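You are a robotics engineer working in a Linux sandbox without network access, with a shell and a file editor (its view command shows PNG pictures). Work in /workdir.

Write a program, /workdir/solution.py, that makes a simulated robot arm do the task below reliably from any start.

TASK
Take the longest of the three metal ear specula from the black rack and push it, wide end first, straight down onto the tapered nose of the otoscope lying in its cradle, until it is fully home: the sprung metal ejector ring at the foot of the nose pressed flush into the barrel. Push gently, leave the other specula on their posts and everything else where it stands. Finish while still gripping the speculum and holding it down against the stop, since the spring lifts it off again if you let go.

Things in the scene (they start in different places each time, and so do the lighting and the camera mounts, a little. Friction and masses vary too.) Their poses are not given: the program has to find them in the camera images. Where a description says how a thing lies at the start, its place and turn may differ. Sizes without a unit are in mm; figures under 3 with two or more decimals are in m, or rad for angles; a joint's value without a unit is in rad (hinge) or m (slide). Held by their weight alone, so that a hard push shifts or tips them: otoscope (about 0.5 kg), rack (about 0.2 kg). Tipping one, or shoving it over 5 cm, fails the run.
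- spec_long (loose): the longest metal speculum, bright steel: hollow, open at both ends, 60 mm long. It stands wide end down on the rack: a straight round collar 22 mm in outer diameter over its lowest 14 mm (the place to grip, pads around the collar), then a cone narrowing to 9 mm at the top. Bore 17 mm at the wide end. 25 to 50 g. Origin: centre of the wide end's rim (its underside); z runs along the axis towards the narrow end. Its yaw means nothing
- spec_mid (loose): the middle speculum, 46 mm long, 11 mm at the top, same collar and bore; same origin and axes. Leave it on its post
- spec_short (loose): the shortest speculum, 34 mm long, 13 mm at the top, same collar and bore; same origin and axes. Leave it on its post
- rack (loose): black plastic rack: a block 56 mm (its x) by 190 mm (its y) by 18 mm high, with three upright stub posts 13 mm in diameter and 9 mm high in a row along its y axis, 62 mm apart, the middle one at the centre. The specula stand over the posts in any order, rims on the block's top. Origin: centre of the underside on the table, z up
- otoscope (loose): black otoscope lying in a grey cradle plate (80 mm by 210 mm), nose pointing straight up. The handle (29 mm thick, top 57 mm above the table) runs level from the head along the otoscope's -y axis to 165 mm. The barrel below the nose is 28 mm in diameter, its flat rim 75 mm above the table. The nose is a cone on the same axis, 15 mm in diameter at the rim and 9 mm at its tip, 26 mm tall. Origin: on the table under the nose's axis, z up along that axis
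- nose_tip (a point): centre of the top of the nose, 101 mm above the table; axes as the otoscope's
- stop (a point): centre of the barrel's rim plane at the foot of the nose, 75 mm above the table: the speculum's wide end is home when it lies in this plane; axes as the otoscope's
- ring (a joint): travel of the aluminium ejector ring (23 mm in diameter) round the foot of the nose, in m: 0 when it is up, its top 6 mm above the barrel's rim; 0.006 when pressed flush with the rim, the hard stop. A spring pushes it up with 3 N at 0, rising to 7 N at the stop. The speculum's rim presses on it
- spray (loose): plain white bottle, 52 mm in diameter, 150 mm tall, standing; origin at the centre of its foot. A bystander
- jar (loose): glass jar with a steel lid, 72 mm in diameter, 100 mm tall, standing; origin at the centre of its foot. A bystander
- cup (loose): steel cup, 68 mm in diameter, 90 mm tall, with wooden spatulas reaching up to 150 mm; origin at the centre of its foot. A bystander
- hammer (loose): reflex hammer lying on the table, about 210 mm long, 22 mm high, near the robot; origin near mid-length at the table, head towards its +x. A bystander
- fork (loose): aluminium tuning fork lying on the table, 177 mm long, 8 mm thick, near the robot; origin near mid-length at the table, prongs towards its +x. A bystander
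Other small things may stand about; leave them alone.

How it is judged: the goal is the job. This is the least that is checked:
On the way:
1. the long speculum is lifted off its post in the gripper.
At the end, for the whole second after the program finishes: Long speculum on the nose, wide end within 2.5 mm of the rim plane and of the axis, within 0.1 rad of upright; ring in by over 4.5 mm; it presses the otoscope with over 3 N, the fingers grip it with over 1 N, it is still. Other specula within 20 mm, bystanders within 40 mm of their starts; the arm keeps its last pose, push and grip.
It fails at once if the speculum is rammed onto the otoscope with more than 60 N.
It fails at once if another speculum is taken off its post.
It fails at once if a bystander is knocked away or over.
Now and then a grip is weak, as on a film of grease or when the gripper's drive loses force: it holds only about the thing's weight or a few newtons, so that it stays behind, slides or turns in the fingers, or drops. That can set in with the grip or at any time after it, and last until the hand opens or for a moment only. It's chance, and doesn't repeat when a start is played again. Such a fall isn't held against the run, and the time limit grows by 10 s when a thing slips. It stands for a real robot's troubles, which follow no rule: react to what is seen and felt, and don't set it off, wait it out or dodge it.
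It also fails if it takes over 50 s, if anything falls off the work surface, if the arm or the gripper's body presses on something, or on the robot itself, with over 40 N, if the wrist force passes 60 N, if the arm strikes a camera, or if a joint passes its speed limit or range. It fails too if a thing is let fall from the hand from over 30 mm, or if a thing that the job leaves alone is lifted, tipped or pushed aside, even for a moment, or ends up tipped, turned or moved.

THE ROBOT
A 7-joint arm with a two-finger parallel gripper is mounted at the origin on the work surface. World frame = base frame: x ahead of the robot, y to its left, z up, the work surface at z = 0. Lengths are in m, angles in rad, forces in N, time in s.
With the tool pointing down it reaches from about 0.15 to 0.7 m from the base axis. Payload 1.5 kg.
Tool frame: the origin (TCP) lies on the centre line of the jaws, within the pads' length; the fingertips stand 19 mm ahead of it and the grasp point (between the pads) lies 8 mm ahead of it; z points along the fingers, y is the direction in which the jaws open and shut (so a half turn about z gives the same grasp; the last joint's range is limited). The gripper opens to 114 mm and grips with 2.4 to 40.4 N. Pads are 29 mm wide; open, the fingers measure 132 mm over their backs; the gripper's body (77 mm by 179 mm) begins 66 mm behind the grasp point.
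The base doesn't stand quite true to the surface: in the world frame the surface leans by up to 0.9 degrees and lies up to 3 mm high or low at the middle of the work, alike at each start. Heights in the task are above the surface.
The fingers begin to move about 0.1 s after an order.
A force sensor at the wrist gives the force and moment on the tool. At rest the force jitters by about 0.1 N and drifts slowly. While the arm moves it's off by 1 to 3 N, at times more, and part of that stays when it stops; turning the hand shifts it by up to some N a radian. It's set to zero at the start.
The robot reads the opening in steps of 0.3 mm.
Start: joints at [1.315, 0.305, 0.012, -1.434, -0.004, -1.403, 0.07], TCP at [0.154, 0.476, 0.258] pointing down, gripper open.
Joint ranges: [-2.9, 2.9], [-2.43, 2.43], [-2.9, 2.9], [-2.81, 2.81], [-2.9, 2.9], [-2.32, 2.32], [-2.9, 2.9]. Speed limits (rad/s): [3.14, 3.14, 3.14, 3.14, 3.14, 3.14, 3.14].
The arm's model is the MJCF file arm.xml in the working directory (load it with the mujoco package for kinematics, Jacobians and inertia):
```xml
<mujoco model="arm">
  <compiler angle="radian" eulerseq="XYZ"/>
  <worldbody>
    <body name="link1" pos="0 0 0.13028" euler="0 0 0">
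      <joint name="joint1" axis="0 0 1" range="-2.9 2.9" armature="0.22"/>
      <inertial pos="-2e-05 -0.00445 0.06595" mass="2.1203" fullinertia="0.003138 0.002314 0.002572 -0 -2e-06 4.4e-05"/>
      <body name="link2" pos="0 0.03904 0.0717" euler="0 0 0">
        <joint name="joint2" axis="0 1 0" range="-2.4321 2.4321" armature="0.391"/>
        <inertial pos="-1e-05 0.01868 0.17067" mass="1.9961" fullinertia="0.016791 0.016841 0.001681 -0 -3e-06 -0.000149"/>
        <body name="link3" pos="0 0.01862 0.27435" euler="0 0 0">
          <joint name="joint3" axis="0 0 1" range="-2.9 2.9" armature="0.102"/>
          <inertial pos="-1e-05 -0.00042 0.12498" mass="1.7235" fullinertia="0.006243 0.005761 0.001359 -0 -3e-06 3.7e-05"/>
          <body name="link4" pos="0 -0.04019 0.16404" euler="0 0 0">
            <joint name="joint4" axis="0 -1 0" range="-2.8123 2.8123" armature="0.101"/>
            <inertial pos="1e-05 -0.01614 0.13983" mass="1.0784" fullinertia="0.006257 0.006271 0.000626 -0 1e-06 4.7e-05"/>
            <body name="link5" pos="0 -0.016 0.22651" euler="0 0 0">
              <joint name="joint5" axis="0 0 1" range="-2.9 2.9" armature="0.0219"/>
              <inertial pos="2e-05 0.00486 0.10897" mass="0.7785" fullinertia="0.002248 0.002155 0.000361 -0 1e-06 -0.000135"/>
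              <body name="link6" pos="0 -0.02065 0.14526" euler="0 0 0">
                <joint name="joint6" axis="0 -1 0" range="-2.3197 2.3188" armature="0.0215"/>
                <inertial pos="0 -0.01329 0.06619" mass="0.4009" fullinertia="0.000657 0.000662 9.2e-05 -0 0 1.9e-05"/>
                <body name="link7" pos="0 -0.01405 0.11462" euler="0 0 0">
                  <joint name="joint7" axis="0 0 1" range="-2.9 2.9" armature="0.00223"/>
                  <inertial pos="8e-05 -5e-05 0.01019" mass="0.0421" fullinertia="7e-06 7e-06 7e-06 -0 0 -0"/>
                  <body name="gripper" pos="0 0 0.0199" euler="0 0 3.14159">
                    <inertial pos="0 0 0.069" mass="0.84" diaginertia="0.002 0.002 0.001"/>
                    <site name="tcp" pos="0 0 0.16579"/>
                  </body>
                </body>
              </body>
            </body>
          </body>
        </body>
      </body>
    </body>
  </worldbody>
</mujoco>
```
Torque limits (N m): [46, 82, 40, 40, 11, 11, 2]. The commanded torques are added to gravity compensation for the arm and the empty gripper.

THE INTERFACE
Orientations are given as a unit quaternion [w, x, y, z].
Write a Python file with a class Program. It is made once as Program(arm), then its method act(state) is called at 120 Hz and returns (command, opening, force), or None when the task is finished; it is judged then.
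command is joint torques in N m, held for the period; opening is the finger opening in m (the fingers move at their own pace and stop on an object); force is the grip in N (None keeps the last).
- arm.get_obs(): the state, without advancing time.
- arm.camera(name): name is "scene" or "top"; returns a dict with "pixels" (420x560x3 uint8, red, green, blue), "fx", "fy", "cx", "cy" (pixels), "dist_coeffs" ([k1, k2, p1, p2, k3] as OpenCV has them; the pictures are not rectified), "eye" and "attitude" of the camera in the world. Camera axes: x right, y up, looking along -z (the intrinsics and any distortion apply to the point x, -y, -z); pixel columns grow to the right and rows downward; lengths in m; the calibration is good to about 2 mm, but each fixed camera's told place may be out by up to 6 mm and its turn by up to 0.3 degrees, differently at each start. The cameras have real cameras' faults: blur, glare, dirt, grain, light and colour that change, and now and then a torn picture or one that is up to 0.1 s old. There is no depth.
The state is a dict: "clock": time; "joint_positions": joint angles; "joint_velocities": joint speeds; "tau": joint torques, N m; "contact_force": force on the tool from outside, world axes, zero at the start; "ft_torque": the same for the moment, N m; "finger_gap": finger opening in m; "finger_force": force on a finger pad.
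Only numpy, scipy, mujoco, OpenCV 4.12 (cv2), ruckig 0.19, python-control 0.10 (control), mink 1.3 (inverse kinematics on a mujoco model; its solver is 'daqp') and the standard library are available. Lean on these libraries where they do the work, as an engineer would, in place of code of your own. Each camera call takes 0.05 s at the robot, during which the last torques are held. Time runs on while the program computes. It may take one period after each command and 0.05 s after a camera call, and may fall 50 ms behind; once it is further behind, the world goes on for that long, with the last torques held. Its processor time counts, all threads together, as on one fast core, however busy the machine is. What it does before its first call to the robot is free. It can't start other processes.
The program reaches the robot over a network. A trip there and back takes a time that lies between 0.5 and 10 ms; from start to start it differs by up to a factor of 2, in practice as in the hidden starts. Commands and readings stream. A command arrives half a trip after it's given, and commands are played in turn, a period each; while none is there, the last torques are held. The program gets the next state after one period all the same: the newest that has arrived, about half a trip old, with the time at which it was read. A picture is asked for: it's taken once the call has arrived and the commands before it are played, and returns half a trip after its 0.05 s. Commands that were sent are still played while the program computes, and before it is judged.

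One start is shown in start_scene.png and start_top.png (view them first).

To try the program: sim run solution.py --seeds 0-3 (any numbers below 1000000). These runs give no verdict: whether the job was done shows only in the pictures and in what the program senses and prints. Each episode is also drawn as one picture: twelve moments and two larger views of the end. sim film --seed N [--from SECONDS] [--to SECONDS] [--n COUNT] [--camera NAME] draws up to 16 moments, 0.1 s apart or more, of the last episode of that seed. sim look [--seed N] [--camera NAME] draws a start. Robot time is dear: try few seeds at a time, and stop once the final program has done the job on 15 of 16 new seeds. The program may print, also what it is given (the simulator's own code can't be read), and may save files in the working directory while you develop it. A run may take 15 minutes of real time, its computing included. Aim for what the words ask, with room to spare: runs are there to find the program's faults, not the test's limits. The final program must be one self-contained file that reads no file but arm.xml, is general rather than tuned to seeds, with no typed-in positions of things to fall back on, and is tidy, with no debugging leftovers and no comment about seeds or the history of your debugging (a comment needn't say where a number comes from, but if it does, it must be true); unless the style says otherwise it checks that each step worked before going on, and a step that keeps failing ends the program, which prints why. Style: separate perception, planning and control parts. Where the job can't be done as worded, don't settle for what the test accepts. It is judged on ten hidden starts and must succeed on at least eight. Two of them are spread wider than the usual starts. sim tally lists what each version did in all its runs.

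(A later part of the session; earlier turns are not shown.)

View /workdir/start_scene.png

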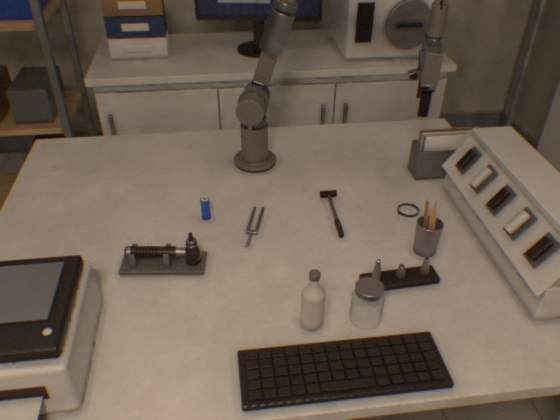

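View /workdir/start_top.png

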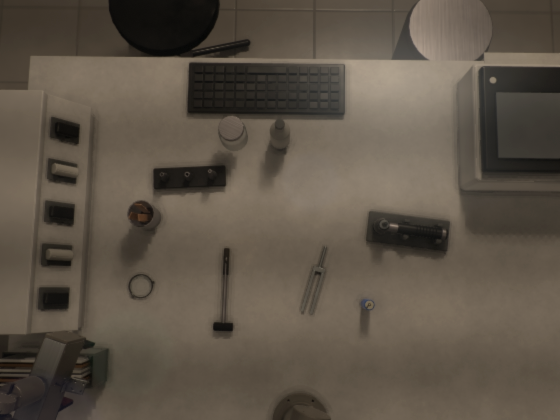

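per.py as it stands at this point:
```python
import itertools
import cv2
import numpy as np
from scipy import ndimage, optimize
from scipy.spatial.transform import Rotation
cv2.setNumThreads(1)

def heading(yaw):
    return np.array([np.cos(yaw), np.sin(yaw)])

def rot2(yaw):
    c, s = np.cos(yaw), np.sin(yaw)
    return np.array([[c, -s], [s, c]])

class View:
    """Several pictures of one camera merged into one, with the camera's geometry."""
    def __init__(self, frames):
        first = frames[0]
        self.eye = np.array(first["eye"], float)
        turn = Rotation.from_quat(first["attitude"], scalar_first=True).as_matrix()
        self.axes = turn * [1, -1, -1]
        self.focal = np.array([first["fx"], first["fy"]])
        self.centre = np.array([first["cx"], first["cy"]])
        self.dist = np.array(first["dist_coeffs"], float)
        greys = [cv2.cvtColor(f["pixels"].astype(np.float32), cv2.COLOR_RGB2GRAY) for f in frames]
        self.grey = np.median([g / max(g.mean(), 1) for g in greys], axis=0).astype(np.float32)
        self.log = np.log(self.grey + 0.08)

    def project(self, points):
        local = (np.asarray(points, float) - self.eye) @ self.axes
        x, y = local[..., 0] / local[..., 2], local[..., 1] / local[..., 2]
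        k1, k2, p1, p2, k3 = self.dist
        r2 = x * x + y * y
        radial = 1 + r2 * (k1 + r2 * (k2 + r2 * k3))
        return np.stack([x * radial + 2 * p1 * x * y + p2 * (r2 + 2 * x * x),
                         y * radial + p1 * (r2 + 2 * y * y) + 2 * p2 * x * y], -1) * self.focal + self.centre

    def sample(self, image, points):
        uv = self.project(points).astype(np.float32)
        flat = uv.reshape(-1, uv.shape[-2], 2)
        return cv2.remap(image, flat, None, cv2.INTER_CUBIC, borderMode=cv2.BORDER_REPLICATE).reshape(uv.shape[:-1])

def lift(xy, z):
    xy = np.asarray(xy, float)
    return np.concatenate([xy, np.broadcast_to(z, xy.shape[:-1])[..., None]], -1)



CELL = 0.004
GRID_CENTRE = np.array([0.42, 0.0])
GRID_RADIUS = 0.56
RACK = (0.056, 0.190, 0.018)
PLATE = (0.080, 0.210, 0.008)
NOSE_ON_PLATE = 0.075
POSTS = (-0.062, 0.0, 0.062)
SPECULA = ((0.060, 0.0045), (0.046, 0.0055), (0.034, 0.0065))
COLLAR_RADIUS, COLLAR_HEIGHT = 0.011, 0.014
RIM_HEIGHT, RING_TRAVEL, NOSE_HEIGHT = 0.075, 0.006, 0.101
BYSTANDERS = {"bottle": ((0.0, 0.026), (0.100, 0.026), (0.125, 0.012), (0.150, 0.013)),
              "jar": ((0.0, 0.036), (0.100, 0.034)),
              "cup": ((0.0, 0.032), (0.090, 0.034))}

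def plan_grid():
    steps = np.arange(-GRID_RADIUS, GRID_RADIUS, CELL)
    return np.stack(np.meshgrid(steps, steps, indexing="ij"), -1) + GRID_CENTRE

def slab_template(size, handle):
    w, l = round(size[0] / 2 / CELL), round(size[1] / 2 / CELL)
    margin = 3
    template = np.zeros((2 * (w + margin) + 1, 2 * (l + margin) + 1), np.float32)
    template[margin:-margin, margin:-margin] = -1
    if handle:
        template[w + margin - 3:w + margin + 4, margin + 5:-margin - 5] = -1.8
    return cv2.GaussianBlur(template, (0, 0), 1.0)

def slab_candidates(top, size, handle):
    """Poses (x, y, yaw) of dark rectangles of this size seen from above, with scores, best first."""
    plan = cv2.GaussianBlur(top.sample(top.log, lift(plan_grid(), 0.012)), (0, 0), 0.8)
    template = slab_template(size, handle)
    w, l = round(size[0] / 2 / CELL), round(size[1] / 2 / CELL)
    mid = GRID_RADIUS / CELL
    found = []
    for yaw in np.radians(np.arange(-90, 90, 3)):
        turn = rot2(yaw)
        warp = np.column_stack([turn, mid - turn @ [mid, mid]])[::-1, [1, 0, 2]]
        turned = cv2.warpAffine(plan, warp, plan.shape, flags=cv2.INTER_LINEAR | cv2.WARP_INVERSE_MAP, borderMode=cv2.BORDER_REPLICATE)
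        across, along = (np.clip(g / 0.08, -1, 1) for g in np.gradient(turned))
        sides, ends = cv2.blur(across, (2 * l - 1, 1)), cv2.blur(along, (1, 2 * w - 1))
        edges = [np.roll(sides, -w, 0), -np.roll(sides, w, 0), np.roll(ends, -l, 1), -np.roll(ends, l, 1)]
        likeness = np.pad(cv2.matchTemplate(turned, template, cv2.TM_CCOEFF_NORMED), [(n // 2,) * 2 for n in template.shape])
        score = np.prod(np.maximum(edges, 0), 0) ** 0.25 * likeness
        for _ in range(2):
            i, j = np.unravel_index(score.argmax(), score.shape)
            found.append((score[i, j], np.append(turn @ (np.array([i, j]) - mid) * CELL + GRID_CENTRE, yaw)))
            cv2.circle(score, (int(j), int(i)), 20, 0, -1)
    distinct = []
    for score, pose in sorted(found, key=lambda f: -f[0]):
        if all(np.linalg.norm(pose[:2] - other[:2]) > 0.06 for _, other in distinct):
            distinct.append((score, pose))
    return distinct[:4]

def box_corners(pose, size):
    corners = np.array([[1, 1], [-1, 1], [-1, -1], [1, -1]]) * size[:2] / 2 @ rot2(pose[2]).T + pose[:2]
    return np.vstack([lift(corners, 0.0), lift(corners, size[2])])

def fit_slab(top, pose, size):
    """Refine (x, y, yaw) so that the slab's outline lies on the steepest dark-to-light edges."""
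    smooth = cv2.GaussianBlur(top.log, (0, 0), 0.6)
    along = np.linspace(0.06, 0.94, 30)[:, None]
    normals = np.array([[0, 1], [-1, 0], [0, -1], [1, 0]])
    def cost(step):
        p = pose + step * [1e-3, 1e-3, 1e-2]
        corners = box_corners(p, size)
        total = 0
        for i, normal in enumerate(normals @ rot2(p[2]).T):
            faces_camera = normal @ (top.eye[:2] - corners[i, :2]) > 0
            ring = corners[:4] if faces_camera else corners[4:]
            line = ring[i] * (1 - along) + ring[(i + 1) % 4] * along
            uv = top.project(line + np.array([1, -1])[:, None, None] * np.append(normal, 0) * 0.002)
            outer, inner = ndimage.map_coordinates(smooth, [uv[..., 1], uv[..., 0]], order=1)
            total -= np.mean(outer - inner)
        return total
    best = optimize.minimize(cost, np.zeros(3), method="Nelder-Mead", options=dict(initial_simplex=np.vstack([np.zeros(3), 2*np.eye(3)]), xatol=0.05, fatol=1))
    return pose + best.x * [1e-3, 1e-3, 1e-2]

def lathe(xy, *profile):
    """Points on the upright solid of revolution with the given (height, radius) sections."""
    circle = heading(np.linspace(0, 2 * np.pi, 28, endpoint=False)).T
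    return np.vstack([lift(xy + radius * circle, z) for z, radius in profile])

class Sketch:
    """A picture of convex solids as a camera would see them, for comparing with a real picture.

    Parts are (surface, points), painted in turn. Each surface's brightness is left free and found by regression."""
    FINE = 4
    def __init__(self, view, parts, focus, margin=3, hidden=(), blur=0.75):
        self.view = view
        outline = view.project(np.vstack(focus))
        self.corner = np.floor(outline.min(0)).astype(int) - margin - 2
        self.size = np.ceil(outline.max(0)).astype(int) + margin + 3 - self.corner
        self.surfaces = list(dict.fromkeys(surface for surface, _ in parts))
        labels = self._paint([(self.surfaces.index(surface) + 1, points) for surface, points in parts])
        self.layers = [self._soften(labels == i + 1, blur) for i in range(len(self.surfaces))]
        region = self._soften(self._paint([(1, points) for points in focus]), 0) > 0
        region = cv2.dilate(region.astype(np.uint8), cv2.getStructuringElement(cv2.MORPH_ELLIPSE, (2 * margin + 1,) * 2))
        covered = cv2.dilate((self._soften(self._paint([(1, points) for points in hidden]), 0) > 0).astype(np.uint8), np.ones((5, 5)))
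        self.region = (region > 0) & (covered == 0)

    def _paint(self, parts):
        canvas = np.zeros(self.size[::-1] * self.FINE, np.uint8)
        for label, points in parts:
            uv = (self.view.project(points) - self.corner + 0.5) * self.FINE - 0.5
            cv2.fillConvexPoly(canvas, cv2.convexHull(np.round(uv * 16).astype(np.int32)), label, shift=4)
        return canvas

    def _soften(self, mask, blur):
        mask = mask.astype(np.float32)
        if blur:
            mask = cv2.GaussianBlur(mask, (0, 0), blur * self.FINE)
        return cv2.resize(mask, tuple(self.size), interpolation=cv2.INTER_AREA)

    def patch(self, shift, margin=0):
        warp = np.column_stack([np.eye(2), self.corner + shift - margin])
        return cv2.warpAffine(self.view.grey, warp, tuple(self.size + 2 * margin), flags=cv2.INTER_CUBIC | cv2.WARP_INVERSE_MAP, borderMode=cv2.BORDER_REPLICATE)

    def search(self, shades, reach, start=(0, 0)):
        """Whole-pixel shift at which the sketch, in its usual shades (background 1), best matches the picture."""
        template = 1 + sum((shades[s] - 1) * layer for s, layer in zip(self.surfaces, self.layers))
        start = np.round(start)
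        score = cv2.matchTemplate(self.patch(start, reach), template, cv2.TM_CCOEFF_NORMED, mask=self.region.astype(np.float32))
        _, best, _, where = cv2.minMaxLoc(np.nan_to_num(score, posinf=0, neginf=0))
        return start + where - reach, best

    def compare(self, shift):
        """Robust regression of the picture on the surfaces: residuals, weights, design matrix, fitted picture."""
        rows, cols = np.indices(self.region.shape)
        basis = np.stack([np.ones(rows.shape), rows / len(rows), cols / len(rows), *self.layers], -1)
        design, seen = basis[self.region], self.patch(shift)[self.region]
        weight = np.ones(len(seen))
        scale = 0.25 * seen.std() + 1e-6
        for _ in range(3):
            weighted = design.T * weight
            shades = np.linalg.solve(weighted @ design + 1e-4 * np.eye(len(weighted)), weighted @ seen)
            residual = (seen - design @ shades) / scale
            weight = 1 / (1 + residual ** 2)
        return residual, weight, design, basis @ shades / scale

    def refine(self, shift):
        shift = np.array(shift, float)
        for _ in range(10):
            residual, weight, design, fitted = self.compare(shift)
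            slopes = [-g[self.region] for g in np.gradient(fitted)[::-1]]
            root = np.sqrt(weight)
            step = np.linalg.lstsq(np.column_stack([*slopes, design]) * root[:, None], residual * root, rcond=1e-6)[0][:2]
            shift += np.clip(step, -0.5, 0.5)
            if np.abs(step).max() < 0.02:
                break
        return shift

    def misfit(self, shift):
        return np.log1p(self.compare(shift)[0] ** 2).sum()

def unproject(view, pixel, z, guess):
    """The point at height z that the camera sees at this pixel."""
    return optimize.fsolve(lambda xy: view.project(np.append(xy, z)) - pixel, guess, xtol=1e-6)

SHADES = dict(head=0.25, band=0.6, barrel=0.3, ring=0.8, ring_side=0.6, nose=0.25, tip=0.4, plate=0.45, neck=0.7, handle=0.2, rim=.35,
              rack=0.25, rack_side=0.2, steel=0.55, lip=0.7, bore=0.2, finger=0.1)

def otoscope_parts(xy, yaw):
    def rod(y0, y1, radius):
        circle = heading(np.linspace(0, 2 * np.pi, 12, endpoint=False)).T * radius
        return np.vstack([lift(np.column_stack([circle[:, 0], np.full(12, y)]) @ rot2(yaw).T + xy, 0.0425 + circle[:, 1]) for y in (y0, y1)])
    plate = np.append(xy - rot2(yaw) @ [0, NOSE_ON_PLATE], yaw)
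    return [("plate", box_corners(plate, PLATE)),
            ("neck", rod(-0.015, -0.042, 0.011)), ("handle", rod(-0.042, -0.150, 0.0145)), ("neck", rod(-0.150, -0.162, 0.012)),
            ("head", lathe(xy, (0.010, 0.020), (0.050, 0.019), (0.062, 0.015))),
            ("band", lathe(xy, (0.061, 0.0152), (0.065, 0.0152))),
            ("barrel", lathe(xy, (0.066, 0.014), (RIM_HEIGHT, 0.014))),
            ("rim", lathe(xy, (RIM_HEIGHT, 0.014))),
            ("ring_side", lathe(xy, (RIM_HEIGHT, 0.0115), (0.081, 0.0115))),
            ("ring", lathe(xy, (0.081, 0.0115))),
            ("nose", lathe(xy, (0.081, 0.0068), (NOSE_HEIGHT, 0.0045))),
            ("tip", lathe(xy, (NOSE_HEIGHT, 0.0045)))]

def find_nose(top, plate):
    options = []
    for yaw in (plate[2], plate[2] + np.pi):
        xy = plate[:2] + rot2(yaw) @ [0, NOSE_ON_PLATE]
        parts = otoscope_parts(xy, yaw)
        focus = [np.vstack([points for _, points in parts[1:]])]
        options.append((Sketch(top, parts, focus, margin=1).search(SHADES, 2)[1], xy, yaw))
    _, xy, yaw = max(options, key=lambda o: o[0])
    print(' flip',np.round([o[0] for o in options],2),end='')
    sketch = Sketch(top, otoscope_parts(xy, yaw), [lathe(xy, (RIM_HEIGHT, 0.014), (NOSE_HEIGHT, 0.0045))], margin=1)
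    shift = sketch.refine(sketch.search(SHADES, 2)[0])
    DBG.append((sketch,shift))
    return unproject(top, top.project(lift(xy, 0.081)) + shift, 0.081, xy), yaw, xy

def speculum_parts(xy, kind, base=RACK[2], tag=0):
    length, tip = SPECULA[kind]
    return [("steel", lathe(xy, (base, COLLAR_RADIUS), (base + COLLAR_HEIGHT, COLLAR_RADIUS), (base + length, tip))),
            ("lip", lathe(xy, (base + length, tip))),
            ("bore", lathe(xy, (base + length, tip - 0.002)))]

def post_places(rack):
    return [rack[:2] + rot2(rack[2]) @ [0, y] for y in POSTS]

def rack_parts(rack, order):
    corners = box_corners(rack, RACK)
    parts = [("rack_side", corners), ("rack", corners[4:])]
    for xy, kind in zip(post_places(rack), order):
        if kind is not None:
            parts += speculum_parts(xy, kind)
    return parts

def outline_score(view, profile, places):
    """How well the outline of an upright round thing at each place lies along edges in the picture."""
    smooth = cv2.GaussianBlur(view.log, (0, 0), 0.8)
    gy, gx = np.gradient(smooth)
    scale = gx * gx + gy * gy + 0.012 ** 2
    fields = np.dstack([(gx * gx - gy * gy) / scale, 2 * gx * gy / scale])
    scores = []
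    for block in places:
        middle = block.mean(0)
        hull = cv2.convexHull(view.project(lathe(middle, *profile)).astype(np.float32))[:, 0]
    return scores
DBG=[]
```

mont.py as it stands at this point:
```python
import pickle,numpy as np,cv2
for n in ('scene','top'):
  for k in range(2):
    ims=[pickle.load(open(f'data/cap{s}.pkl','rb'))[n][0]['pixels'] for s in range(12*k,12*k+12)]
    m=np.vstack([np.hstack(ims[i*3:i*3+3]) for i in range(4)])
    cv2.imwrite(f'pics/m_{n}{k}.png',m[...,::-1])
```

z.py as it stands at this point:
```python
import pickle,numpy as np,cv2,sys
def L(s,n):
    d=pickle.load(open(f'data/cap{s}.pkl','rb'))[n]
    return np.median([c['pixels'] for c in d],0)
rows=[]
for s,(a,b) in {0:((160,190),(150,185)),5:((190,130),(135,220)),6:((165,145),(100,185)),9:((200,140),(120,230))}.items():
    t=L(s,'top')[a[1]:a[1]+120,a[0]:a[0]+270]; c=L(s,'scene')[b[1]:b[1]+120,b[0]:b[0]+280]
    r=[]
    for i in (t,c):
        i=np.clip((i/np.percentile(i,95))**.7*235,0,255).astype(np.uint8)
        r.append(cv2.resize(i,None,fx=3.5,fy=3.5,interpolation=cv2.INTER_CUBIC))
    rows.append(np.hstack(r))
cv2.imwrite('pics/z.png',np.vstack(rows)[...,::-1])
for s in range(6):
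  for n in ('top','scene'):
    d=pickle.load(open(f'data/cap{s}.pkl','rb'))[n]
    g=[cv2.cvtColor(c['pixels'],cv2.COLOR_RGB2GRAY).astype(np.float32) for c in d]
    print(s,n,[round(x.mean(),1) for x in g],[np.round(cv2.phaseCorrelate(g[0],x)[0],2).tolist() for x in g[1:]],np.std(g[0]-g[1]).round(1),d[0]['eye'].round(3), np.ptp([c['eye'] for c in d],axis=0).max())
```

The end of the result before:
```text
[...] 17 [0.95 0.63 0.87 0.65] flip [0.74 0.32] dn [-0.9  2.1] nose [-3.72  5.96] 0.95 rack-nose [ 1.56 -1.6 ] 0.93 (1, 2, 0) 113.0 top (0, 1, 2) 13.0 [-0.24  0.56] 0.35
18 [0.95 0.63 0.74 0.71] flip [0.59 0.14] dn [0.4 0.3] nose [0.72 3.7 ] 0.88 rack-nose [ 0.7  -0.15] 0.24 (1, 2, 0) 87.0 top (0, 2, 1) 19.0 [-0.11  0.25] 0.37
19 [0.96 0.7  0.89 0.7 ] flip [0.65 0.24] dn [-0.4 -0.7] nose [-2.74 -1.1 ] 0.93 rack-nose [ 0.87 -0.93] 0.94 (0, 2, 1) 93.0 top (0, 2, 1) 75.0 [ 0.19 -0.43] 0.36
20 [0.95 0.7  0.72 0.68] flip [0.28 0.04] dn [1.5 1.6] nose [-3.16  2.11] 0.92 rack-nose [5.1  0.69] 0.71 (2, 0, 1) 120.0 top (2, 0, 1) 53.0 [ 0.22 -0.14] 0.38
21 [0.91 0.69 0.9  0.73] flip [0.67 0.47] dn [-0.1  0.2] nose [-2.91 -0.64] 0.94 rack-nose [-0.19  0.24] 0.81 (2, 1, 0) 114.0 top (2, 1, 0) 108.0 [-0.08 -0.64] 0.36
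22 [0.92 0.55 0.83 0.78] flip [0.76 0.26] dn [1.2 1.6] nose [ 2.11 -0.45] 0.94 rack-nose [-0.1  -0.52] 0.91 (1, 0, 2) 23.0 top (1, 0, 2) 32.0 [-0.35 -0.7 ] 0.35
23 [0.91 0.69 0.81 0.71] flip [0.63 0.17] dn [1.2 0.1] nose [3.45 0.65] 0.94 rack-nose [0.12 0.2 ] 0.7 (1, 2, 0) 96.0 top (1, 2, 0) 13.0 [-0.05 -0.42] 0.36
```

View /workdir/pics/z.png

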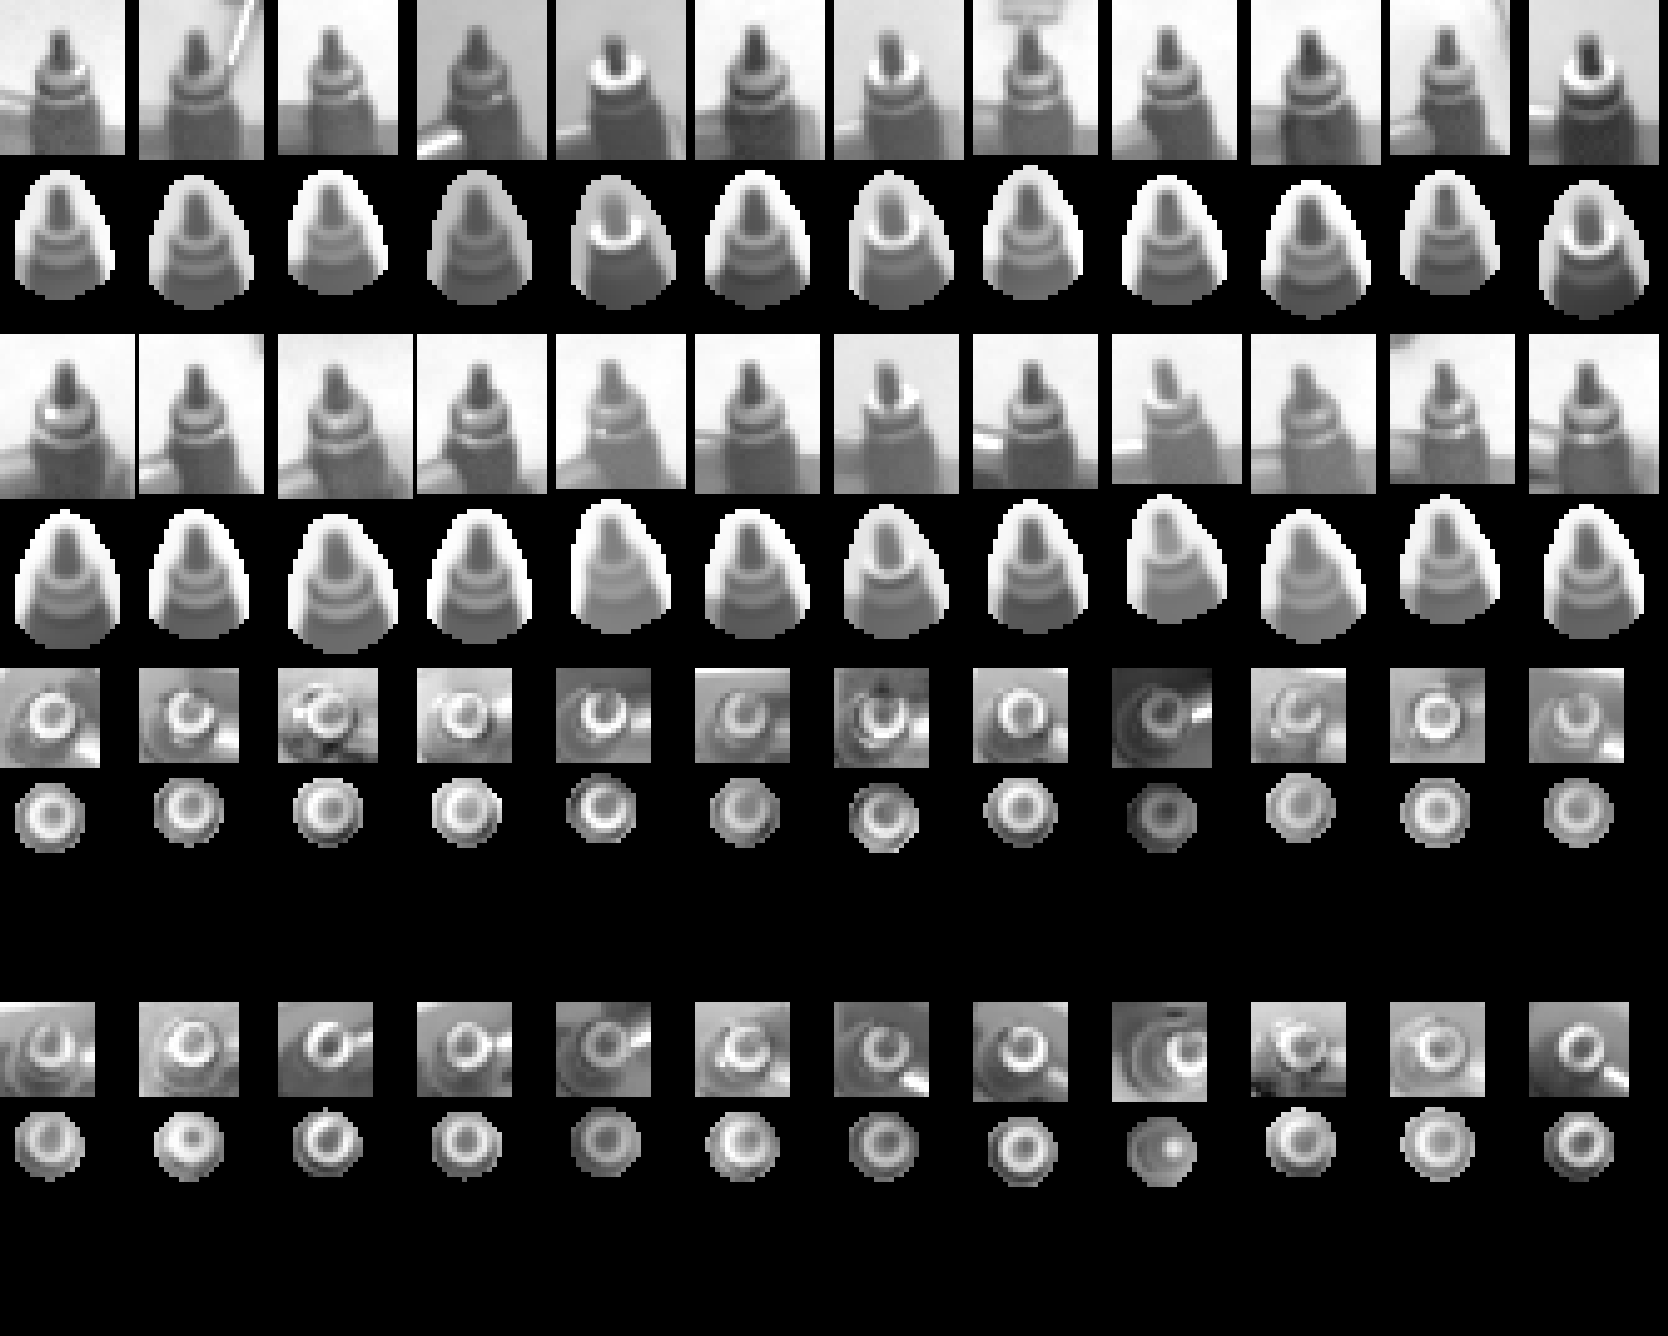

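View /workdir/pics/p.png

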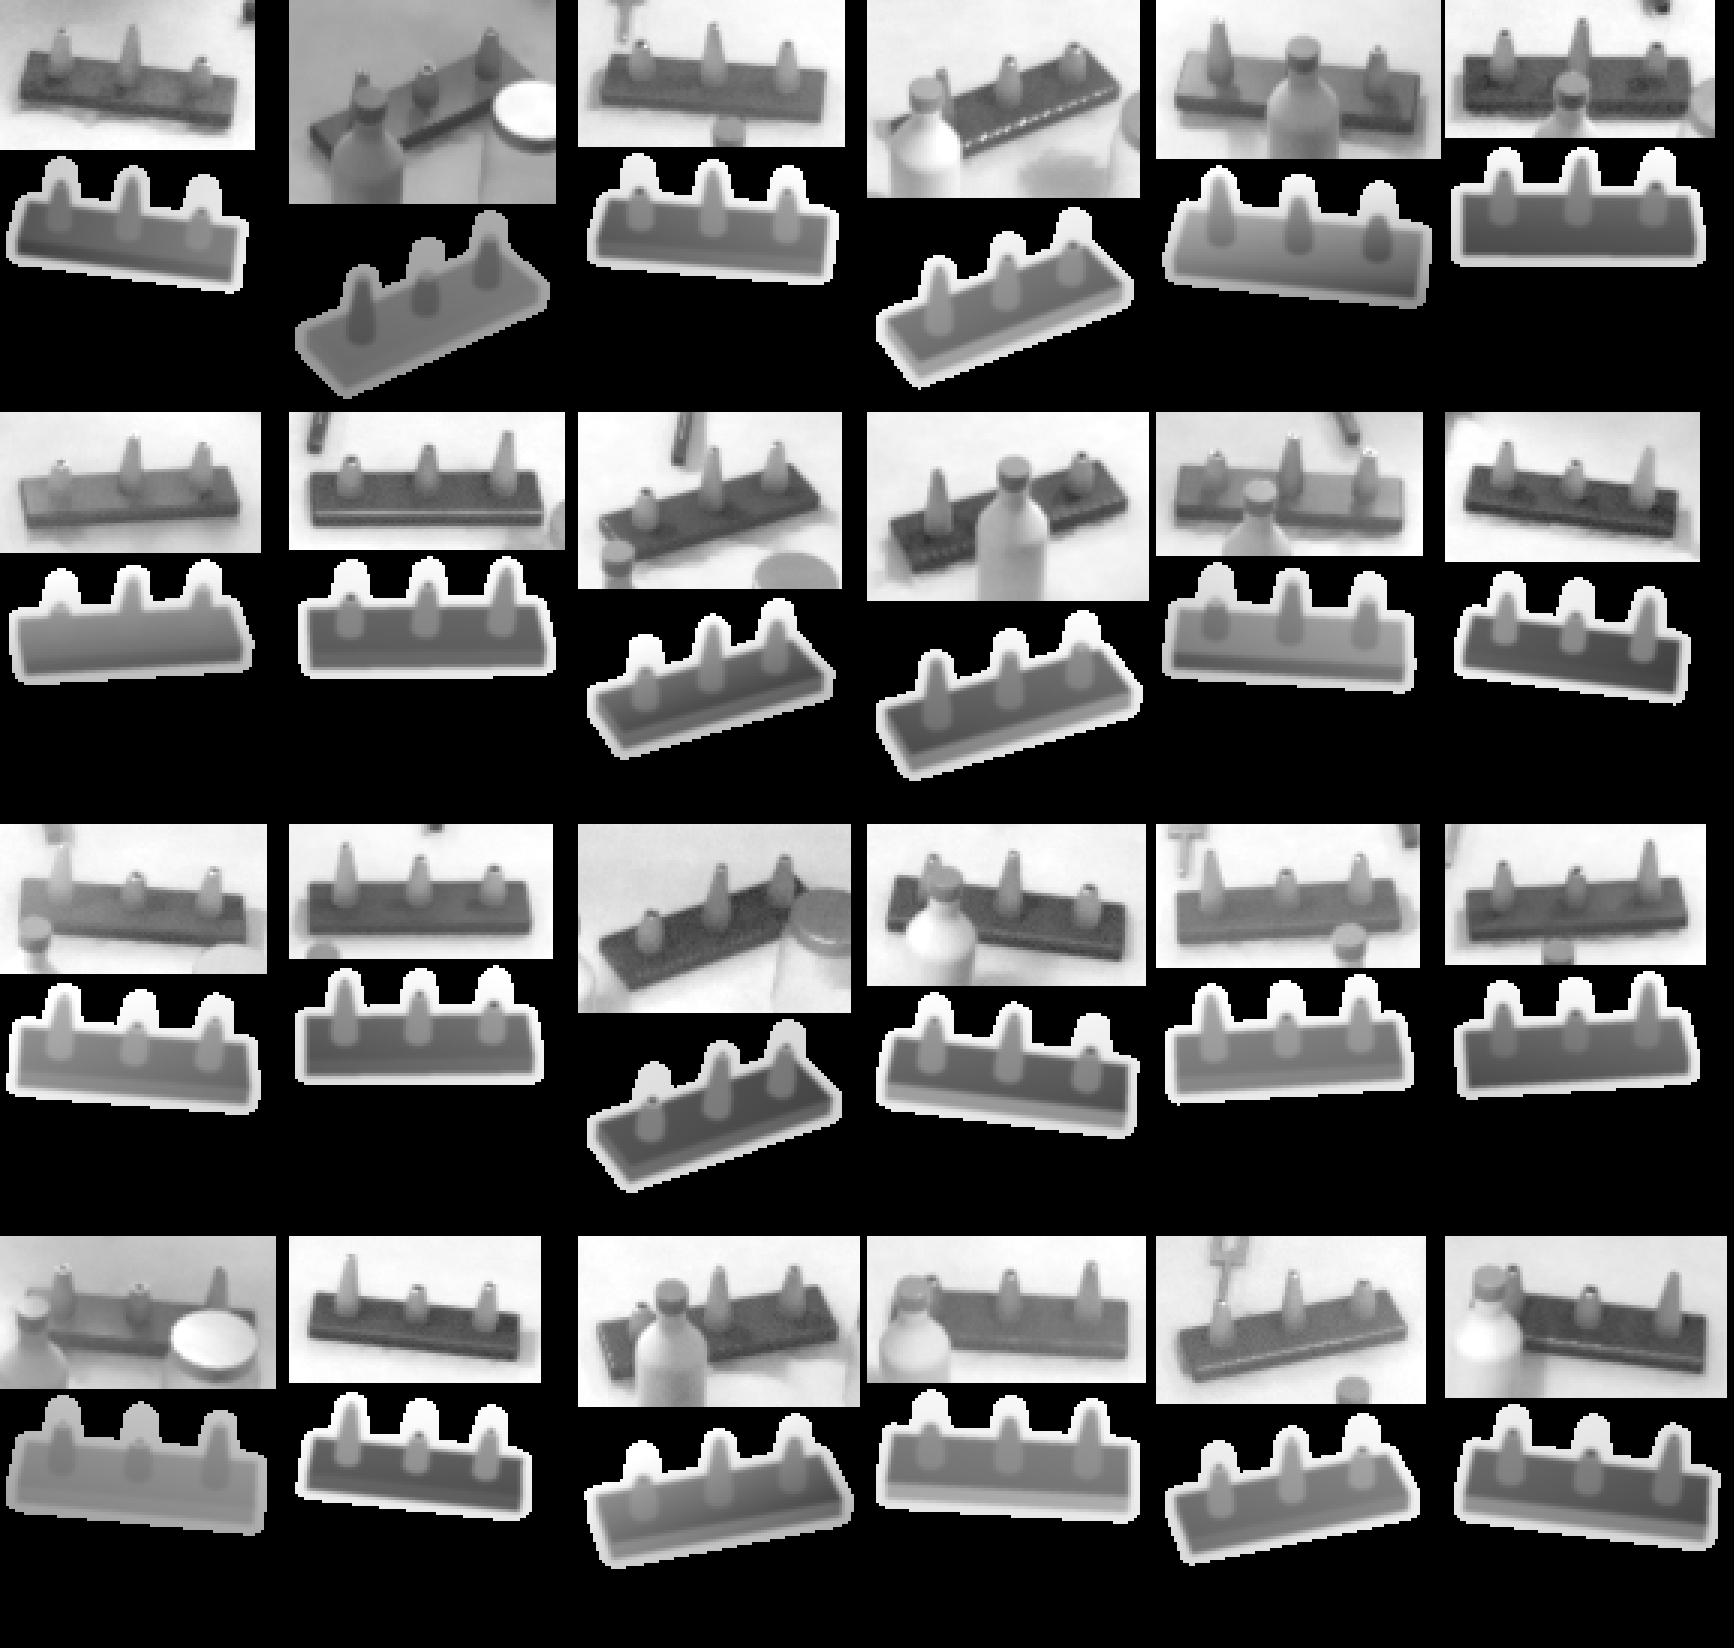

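```bash
cd /workdir; python - <<'E'
s=open('per.py').read()
s=s[:s.index('def outline_score')]+'''
def edge_field(image):
    """Edge direction as a doubled angle, with a length that nears 1 on any clear edge."""
    d0, d1 = np.gradient(cv2.GaussianBlur(image, (0, 0), 0.7))
    return (d0 + 1j * d1) ** 2 / (d0 ** 2 + d1 ** 2 + 0.012 ** 2)

def circle_scores(top, z, radius):
    field = edge_field(top.sample(top.log, lift(plan_grid(), z)))
    steps = np.arange(-12, 13) * CELL
    offset = steps[:, None] + 1j * steps
    band = np.exp(-0.5 * ((abs(offset) - radius) / 0.002) ** 2)
    kernel = band * np.exp(2j * np.angle(offset)) / band.sum()
    return cv2.filter2D(field.real, -1, kernel.real) + cv2.filter2D(field.imag, -1, kernel.imag)

def outline_score(view, field, xy, profile, shift):
    """How well the sides and the top of an upright round thing lie along edges in the picture."""
    sight = xy - view.eye[:2]
    side = np.array([-sight[1], sight[0]]) / np.linalg.norm(sight)
    z = np.linspace(0.01, profile[-1][0], 20)
    radius = np.interp(z, *zip(*profile))[:, None]
    curves = [lift(xy + sign * radius * side, z) for sign in (1, -1)] + [lathe(xy, profile[-1])]
    uv = [view.project(curve) + shift for curve in curves]
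    tangent = np.vstack([np.gradient(c, axis=0) for c in uv]) @ [1j, 1]
    uv = np.vstack(uv)[None] + np.array(list(itertools.product((-1, 0, 1), repeat=2)))[:, None]
    seen = ndimage.map_coordinates(field, [uv[..., 1], uv[..., 0]], order=1)
    return (-seen * np.exp(-2j * np.angle(tangent))).real.mean(1).max()

BOTTLE = ((0.0, 0.026), (0.098, 0.026), (0.122, 0.011), (0.135, 0.011), (0.136, 0.013), (0.150, 0.013))
CAN = ((0.0, 0.035), (0.096, 0.035))
def find_bystanders(top, scene, shift):
    grid, field = plan_grid(), edge_field(scene.log)
    searches = [(BOTTLE, 1, (circle_scores(top, 0.150, 0.013) + circle_scores(top, 0.098, 0.026)) / 2),
                (CAN, 2, circle_scores(top, 0.096, 0.034))]
    found = []
    for profile, count, scores in searches:
        options = []
        for _ in range(25):
            i, j = np.unravel_index(scores.argmax(), scores.shape)
            options.append((scores[i, j] + outline_score(scene, field, grid[i, j], profile, shift), grid[i, j]))
            cv2.circle(scores, (int(j), int(i)), 8, -1, -1)
        options.sort(key=lambda o: -o[0])
        print(np.round([o[0] for o in options[:count+1]],2),end='')
        found += [(xy, profile) for _, xy in options[:count]]
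    return found
DBG=[]
'''
s=s.replace("score.search","").replace("search(SHADES, 2)[1], xy, yaw))","search(SHADES, 5)[::-1], xy, yaw))").replace("_, xy, yaw = max(options, key=lambda o: o[0])","(_, rough), xy, yaw = max(options, key=lambda o: o[0][0])").replace("[o[0] for o in options],2),end='')\n    sketch","[o[0][0] for o in options],2),end='')\n    sketch").replace("sketch.search(SHADES, 2)[0]","sketch.search(SHADES, 2, rough)[0]")
open('per.py','w').write(s)
E
cat > t3.py <<'E'
from per import *
import per,pickle,time,dbg
ims=[];D=[]
for s in range(24):
    d=pickle.load(open(f'data/cap{s}.pkl','rb')); t=View(d['top']); sc=View(d['scene'])
    p=slab_candidates(t,PLATE,1); pp=fit_slab(t,p[0][1],PLATE); n,yaw,n0=find_nose(t,pp)
    sk=Sketch(sc,otoscope_parts(n,yaw),[lathe(n,(.058,.016),(.075,.014),(.101,.0045))],margin=3)
    sh,c=sk.search(SHADES,9); sh=sk.refine(sh); D.append((sc,t,n,yaw,sh))
    t0=time.time(); b=find_bystanders(t,sc,sh); print(s,round(time.time()-t0,2))
    im=np.clip(sc.grey*130,0,255).astype(np.uint8); im=cv2.cvtColor(im,cv2.COLOR_GRAY2BGR)
    for xy,pr in b: cv2.polylines(im,[cv2.convexHull((sc.project(lathe(xy,*pr))+sh).round().astype(np.int32))],True,(0,0,255))
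    ims.append(im[160:340,220:500])
cv2.imwrite('pics/z.png',np.vstack([np.hstack(ims[i*6:i*6+6]) for i in range(4)]))
def parts(xy,yaw,x):
    x=x*1e-3
    return otoscope_parts(xy,yaw)[:4]+[("head", lathe(xy, (0.010, 0.020), (x[0], x[1]), (x[2], x[3]))),
            ("band", lathe(xy, (x[2], x[4]), (x[5], x[4]))),
            ("barrel", lathe(xy, (x[5], x[6]), (RIM_HEIGHT, x[6]))),
            ("rim", lathe(xy, (RIM_HEIGHT, x[6]))),
            ("ring", lathe(xy, (RIM_HEIGHT, x[7]), (0.081, x[7]))),("ring_top",lathe(xy,(.081,x[7]))),
            ("nose", lathe(xy, (0.081, x[8]), (NOSE_HEIGHT, x[9]))),
            ("tip", lathe(xy, (NOSE_HEIGHT, x[9])))]
def cost(x):
    c=0
    for i,(sc,t,n,yaw,sh) in enumerate(D):
        sk=Sketch(sc,parts(n,yaw,x),[lathe(n,(.058,.016),(.075,.014),(.101,.0045))],margin=3,blur=x[10]/5); c+=sk.misfit(sk.refine(sh))
    return c/24
x=np.array([50,19,61,15,15.2,65,14,11.5,6.8,4.5,3.]); c=cost(x); print(c)
for st in (1,1,.5,.5,.25):
    for i in range(len(x)):
        for sg in (1,-1):
            y=x.copy(); y[i]+=sg*st*(2 if i in(0,2,5) else .6); cy=cost(y)
            if cy<c: x,c=y,cy; break
    print(x.round(1),c)
E
python t3.py
```

View /workdir/pics/z.png

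```text
 flip [0.78 0.23][1.42 0.77][1.57 0.95 0.72]0 0.05
 flip [0.79 0.25][0.98 0.86][1.46 1.38 0.85]1 0.05
 flip [0.71 0.45][0.98 0.72][1.7  1.07 0.89]2 0.05
 flip [0.69 0.46][0.88 0.64][1.39 1.32 0.93]3 0.05
 flip [0.68 0.47][0.73 0.66][1.67 1.3  0.86]4 0.05
 flip [0.66 0.42][1.23 0.82][1.51 1.4  1.03]5 0.05
 flip [0.73 0.43][0.91 0.71][1.31 1.25 0.98]6 0.05
 flip [0.7  0.21][0.83 0.72][1.47 1.15 0.82]7 0.05
 flip [0.6  0.32][0.65 0.63][1.48 1.25 0.91]8 0.05
 flip [0.79 0.26][0.82 0.69][1.51 1.19 0.84]9 0.05
 flip [0.74 0.45][1.2  0.77][1.43 1.34 0.83]10 0.05
 flip [0.67 0.3 ][1.22 0.66][1.49 1.3  0.69]11 0.05
 flip [0.74 0.32][1.29 0.69][1.34 0.93 0.89]12 0.05
 flip [0.74 0.41][0.8  0.72][1.34 1.1  0.95]13 0.05
 flip [0.58 0.46][0.75 0.75][1.42 1.37 0.87]14 0.05
 flip [0.7  0.35][0.88 0.8 ][1.51 1.13 0.86]15 0.05
 flip [0.6  0.35][1.04 0.76][1.51 0.93 0.89]16 0.05
 flip [0.74 0.35][1.29 0.73][1.48 1.2  0.88]17 0.05
 flip [0.59 0.33][0.98 0.87][1.59 1.29 0.96]18 0.05
 flip [0.65 0.36][1.22 0.69][1.53 1.16 0.83]19 0.05
 flip [0.49 0.29][1.1  0.67][1.35 1.05 0.84]20 0.05
 flip [0.67 0.47][1.11 0.77][1.4  1.23 0.88]21 0.05
 flip [0.76 0.31][0.97 0.89][1.47 1.33 1.08]22 0.05
 flip [0.63 0.31][0.75 0.74][1.58 1.41 0.95]23 0.05
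174.55922190755618
[48.  18.4 59.  14.4 14.6 65.  13.4 11.5  6.2  3.9  3.6] 117.49030981518588
[46.  18.4 59.  14.4 14.  63.  12.8 10.9  5.6  3.3  3.6] 100.50083430338576
[46.  18.1 59.  14.4 13.7 63.  12.8 10.9  5.6  3.3  3.9] 99.19840014227253
[47.  18.1 59.  14.4 13.7 63.  12.8 10.9  5.6  3.3  3.9] 98.84803112370896
[47.  18.1 58.5 14.6 13.7 63.5 12.8 11.   5.6  3.4  3.8] 98.30712931265363
```

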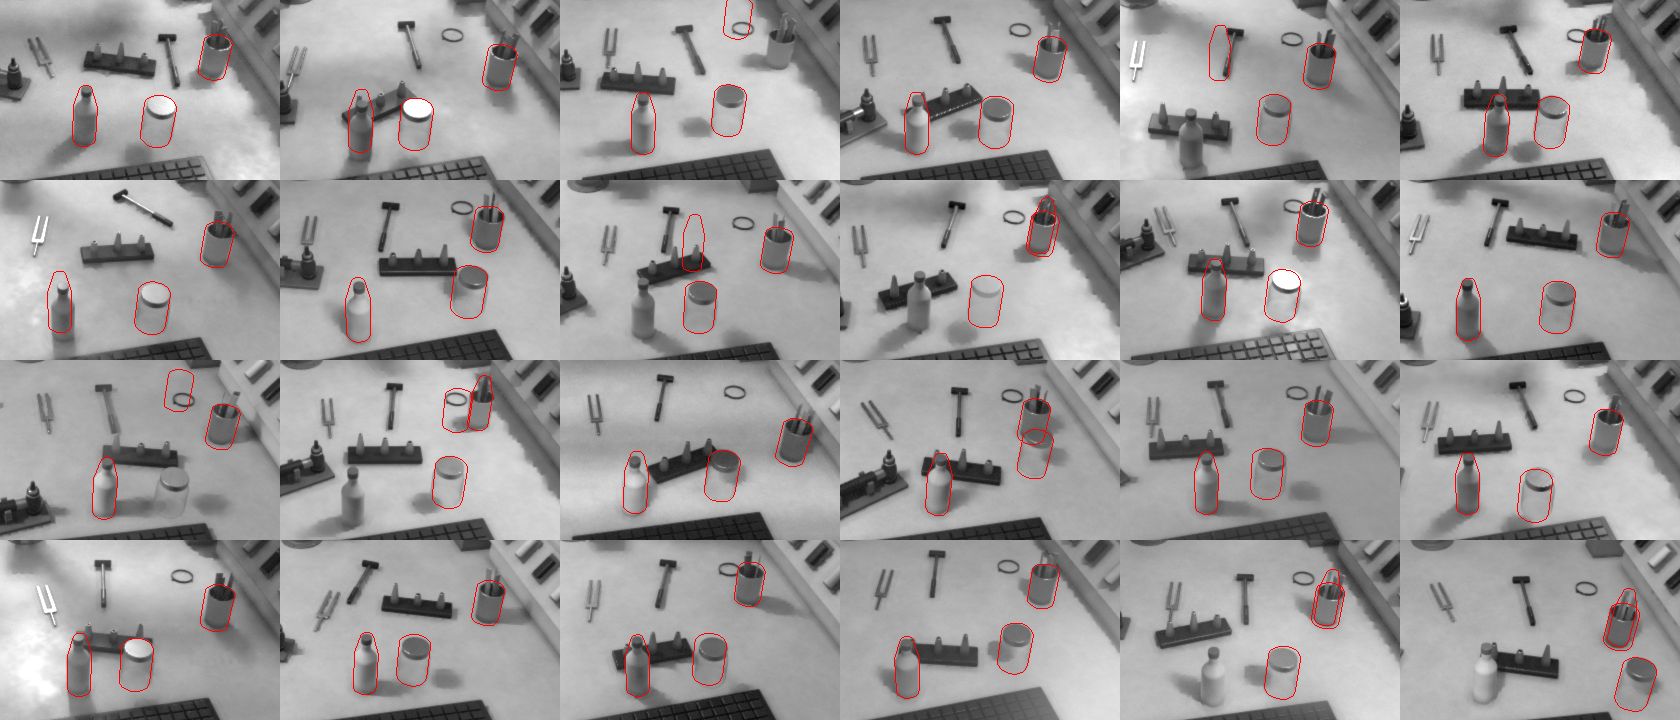

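```bash
cd /workdir; python - <<'E'
s=open('per.py').read()
s=s[:s.index('def outline_score')]+'''
def outline_scores(view, field, places, profile, shift):
    """How well the sides and the top of an upright round thing at each place lie along edges in the picture."""
    z = np.linspace(0.015, profile[-1][0] - 0.003, 16)
    radius = np.interp(z, *zip(*profile))[:, None]
    sight = places - view.eye[:2]
    side = (sight[:, ::-1] * [-1, 1] / np.linalg.norm(sight, axis=1, keepdims=True))[:, None]
    curves = [lift(places[:, None] + sign * radius * side, z) for sign in (1, -1)]
    curves.append(lift(places, 0.0)[:, None] + lathe(np.zeros(2), profile[-1])[::2])
    scores = []
    for curve in curves:
        uv = (view.project(curve) + shift).astype(np.float32)
        tangent = np.gradient(uv[..., 1] + 1j * uv[..., 0], axis=1)
        seen = cv2.remap(field.real, uv, None, cv2.INTER_LINEAR) + 1j * cv2.remap(field.imag, uv, None, cv2.INTER_LINEAR)
        scores.append((-seen * tangent.conj() / tangent).real.mean(1))
    return (np.sum(scores, 0) + np.min(scores, 0)) / 4

BOTTLE = ((0.0, 0.026), (0.092, 0.026), (0.116, 0.011), (0.136, 0.011), (0.137, 0.012), (0.150, 0.012))
CAN = ((0.0, 0.035), (0.096, 0.034))
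def find_bystanders(top, scene, shift):
    grid, field = plan_grid(), edge_field(scene.log)
    searches = [(CAN, 2, circle_scores(top, 0.096, 0.034)), (BOTTLE, 1, (circle_scores(top, 0.150, 0.012) + circle_scores(top, 0.092, 0.026)) / 2)]
    found = []
    for profile, count, circles in searches:
        circles = cv2.dilate(circles, np.ones((3, 3)))
        likely = circles > np.quantile(circles, 0.88)
        places = grid[likely]
        scores = outline_scores(scene, field, places, profile, shift) + 0.5 * circles[likely]
        for k in range(count+1):
            for xy, _ in found:
                scores[np.linalg.norm(places - xy, axis=1) < 0.055] = -1
            print(scores.max().round(2),end=' ')
            if k<count: found.append((places[scores.argmax()], profile))
    return found
DBG=[]
'''
s=s.replace("        self.log =","        self.light = self.grey ** GAMMA\n        self.log =").replace("warpAffine(self.view.grey","warpAffine(self.view.light").replace("cv2.setNumThreads(1)","cv2.setNumThreads(1)\nGAMMA=2.2").replace("FINE = 4","FINE = 6").replace("(shades[s] - 1)","(shades[s]**GAMMA - 1)")
open('per.py','w').write(s)
E
python t3.py
```

View /workdir/pics/z.png

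```text
 flip [0.77 0.18]1.08 0.67 0.65 1.07 0.51 0 0.11
 flip [0.76 0.21]0.97 0.93 0.6 0.65 0.43 1 0.1
 flip [0.59 0.47]1.29 0.76 0.68 0.71 0.57 2 0.11
 flip [0.65 0.58]1.08 0.87 0.64 0.72 0.48 3 0.11
 flip [0.64 0.53]1.25 1.09 0.71 0.65 0.39 4 0.1
 flip [0.6  0.41]1.04 1.04 0.71 1.01 0.49 5 0.11
 flip [0.67 0.5 ]0.95 0.95 0.81 0.85 0.48 6 0.11
 flip [0.71 0.19]1.08 0.86 0.58 0.8 0.53 7 0.11
 flip [0.46 0.2 ]1.07 1.02 0.58 0.97 0.42 8 0.11
 flip [0.74 0.2 ]1.04 0.77 0.63 0.86 0.39 9 0.1
 flip [0.68 0.43]1.05 1.01 0.63 1.07 0.44 10 0.1
 flip [0.69 0.2 ]1.1 1.09 0.64 1.03 0.42 11 0.1
 flip [0.68 0.42]0.96 0.83 0.78 0.97 0.43 12 0.1
 flip [0.69 0.46]1.06 0.77 0.75 0.87 0.52 13 0.1
 flip [0.57 0.51]0.93 0.89 0.64 0.67 0.53 14 0.11
 flip [0.64 0.41]1.02 0.8 0.58 0.54 0.5 15 0.1
 flip [0.51 0.3 ]1.07 0.96 0.69 0.66 0.44 16 0.11
 flip [0.69 0.36]1.15 1.02 0.53 0.95 0.4 17 0.11
 flip [0.56 0.23]1.18 0.89 0.79 0.84 0.63 18 0.11
 flip [0.61 0.37]1.14 0.97 0.59 0.81 0.48 19 0.11
 flip [0.42 0.26]0.94 0.91 0.63 0.88 0.38 20 0.11
 flip [0.57 0.63]0.93 0.76 0.57 0.67 0.43 21 0.11
 flip [0.72 0.42]1.0 0.94 0.7 0.79 0.47 22 0.11
 flip [0.61 0.2 ]1.15 0.98 0.68 0.61 0.43 23 0.11
110.64395173550649
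[48.  19.  59.  15.  14.6 63.  14.  10.9  6.2  3.9  3.6] 96.43855554819287
[48.  19.  59.  15.  14.  63.  13.4 10.9  6.2  3.9  3.6] 94.88174690434913
[48.  18.7 59.  15.  14.3 64.  13.7 10.9  6.5  3.9  3.3] 92.25662459202653
[49.  18.4 59.  15.  14.3 64.  13.7 10.9  6.5  3.9  3.3] 91.99494845588248
[49.5 18.4 58.5 14.8 14.3 64.  13.6 10.9  6.5  4.   3.3] 91.50061526764863
```

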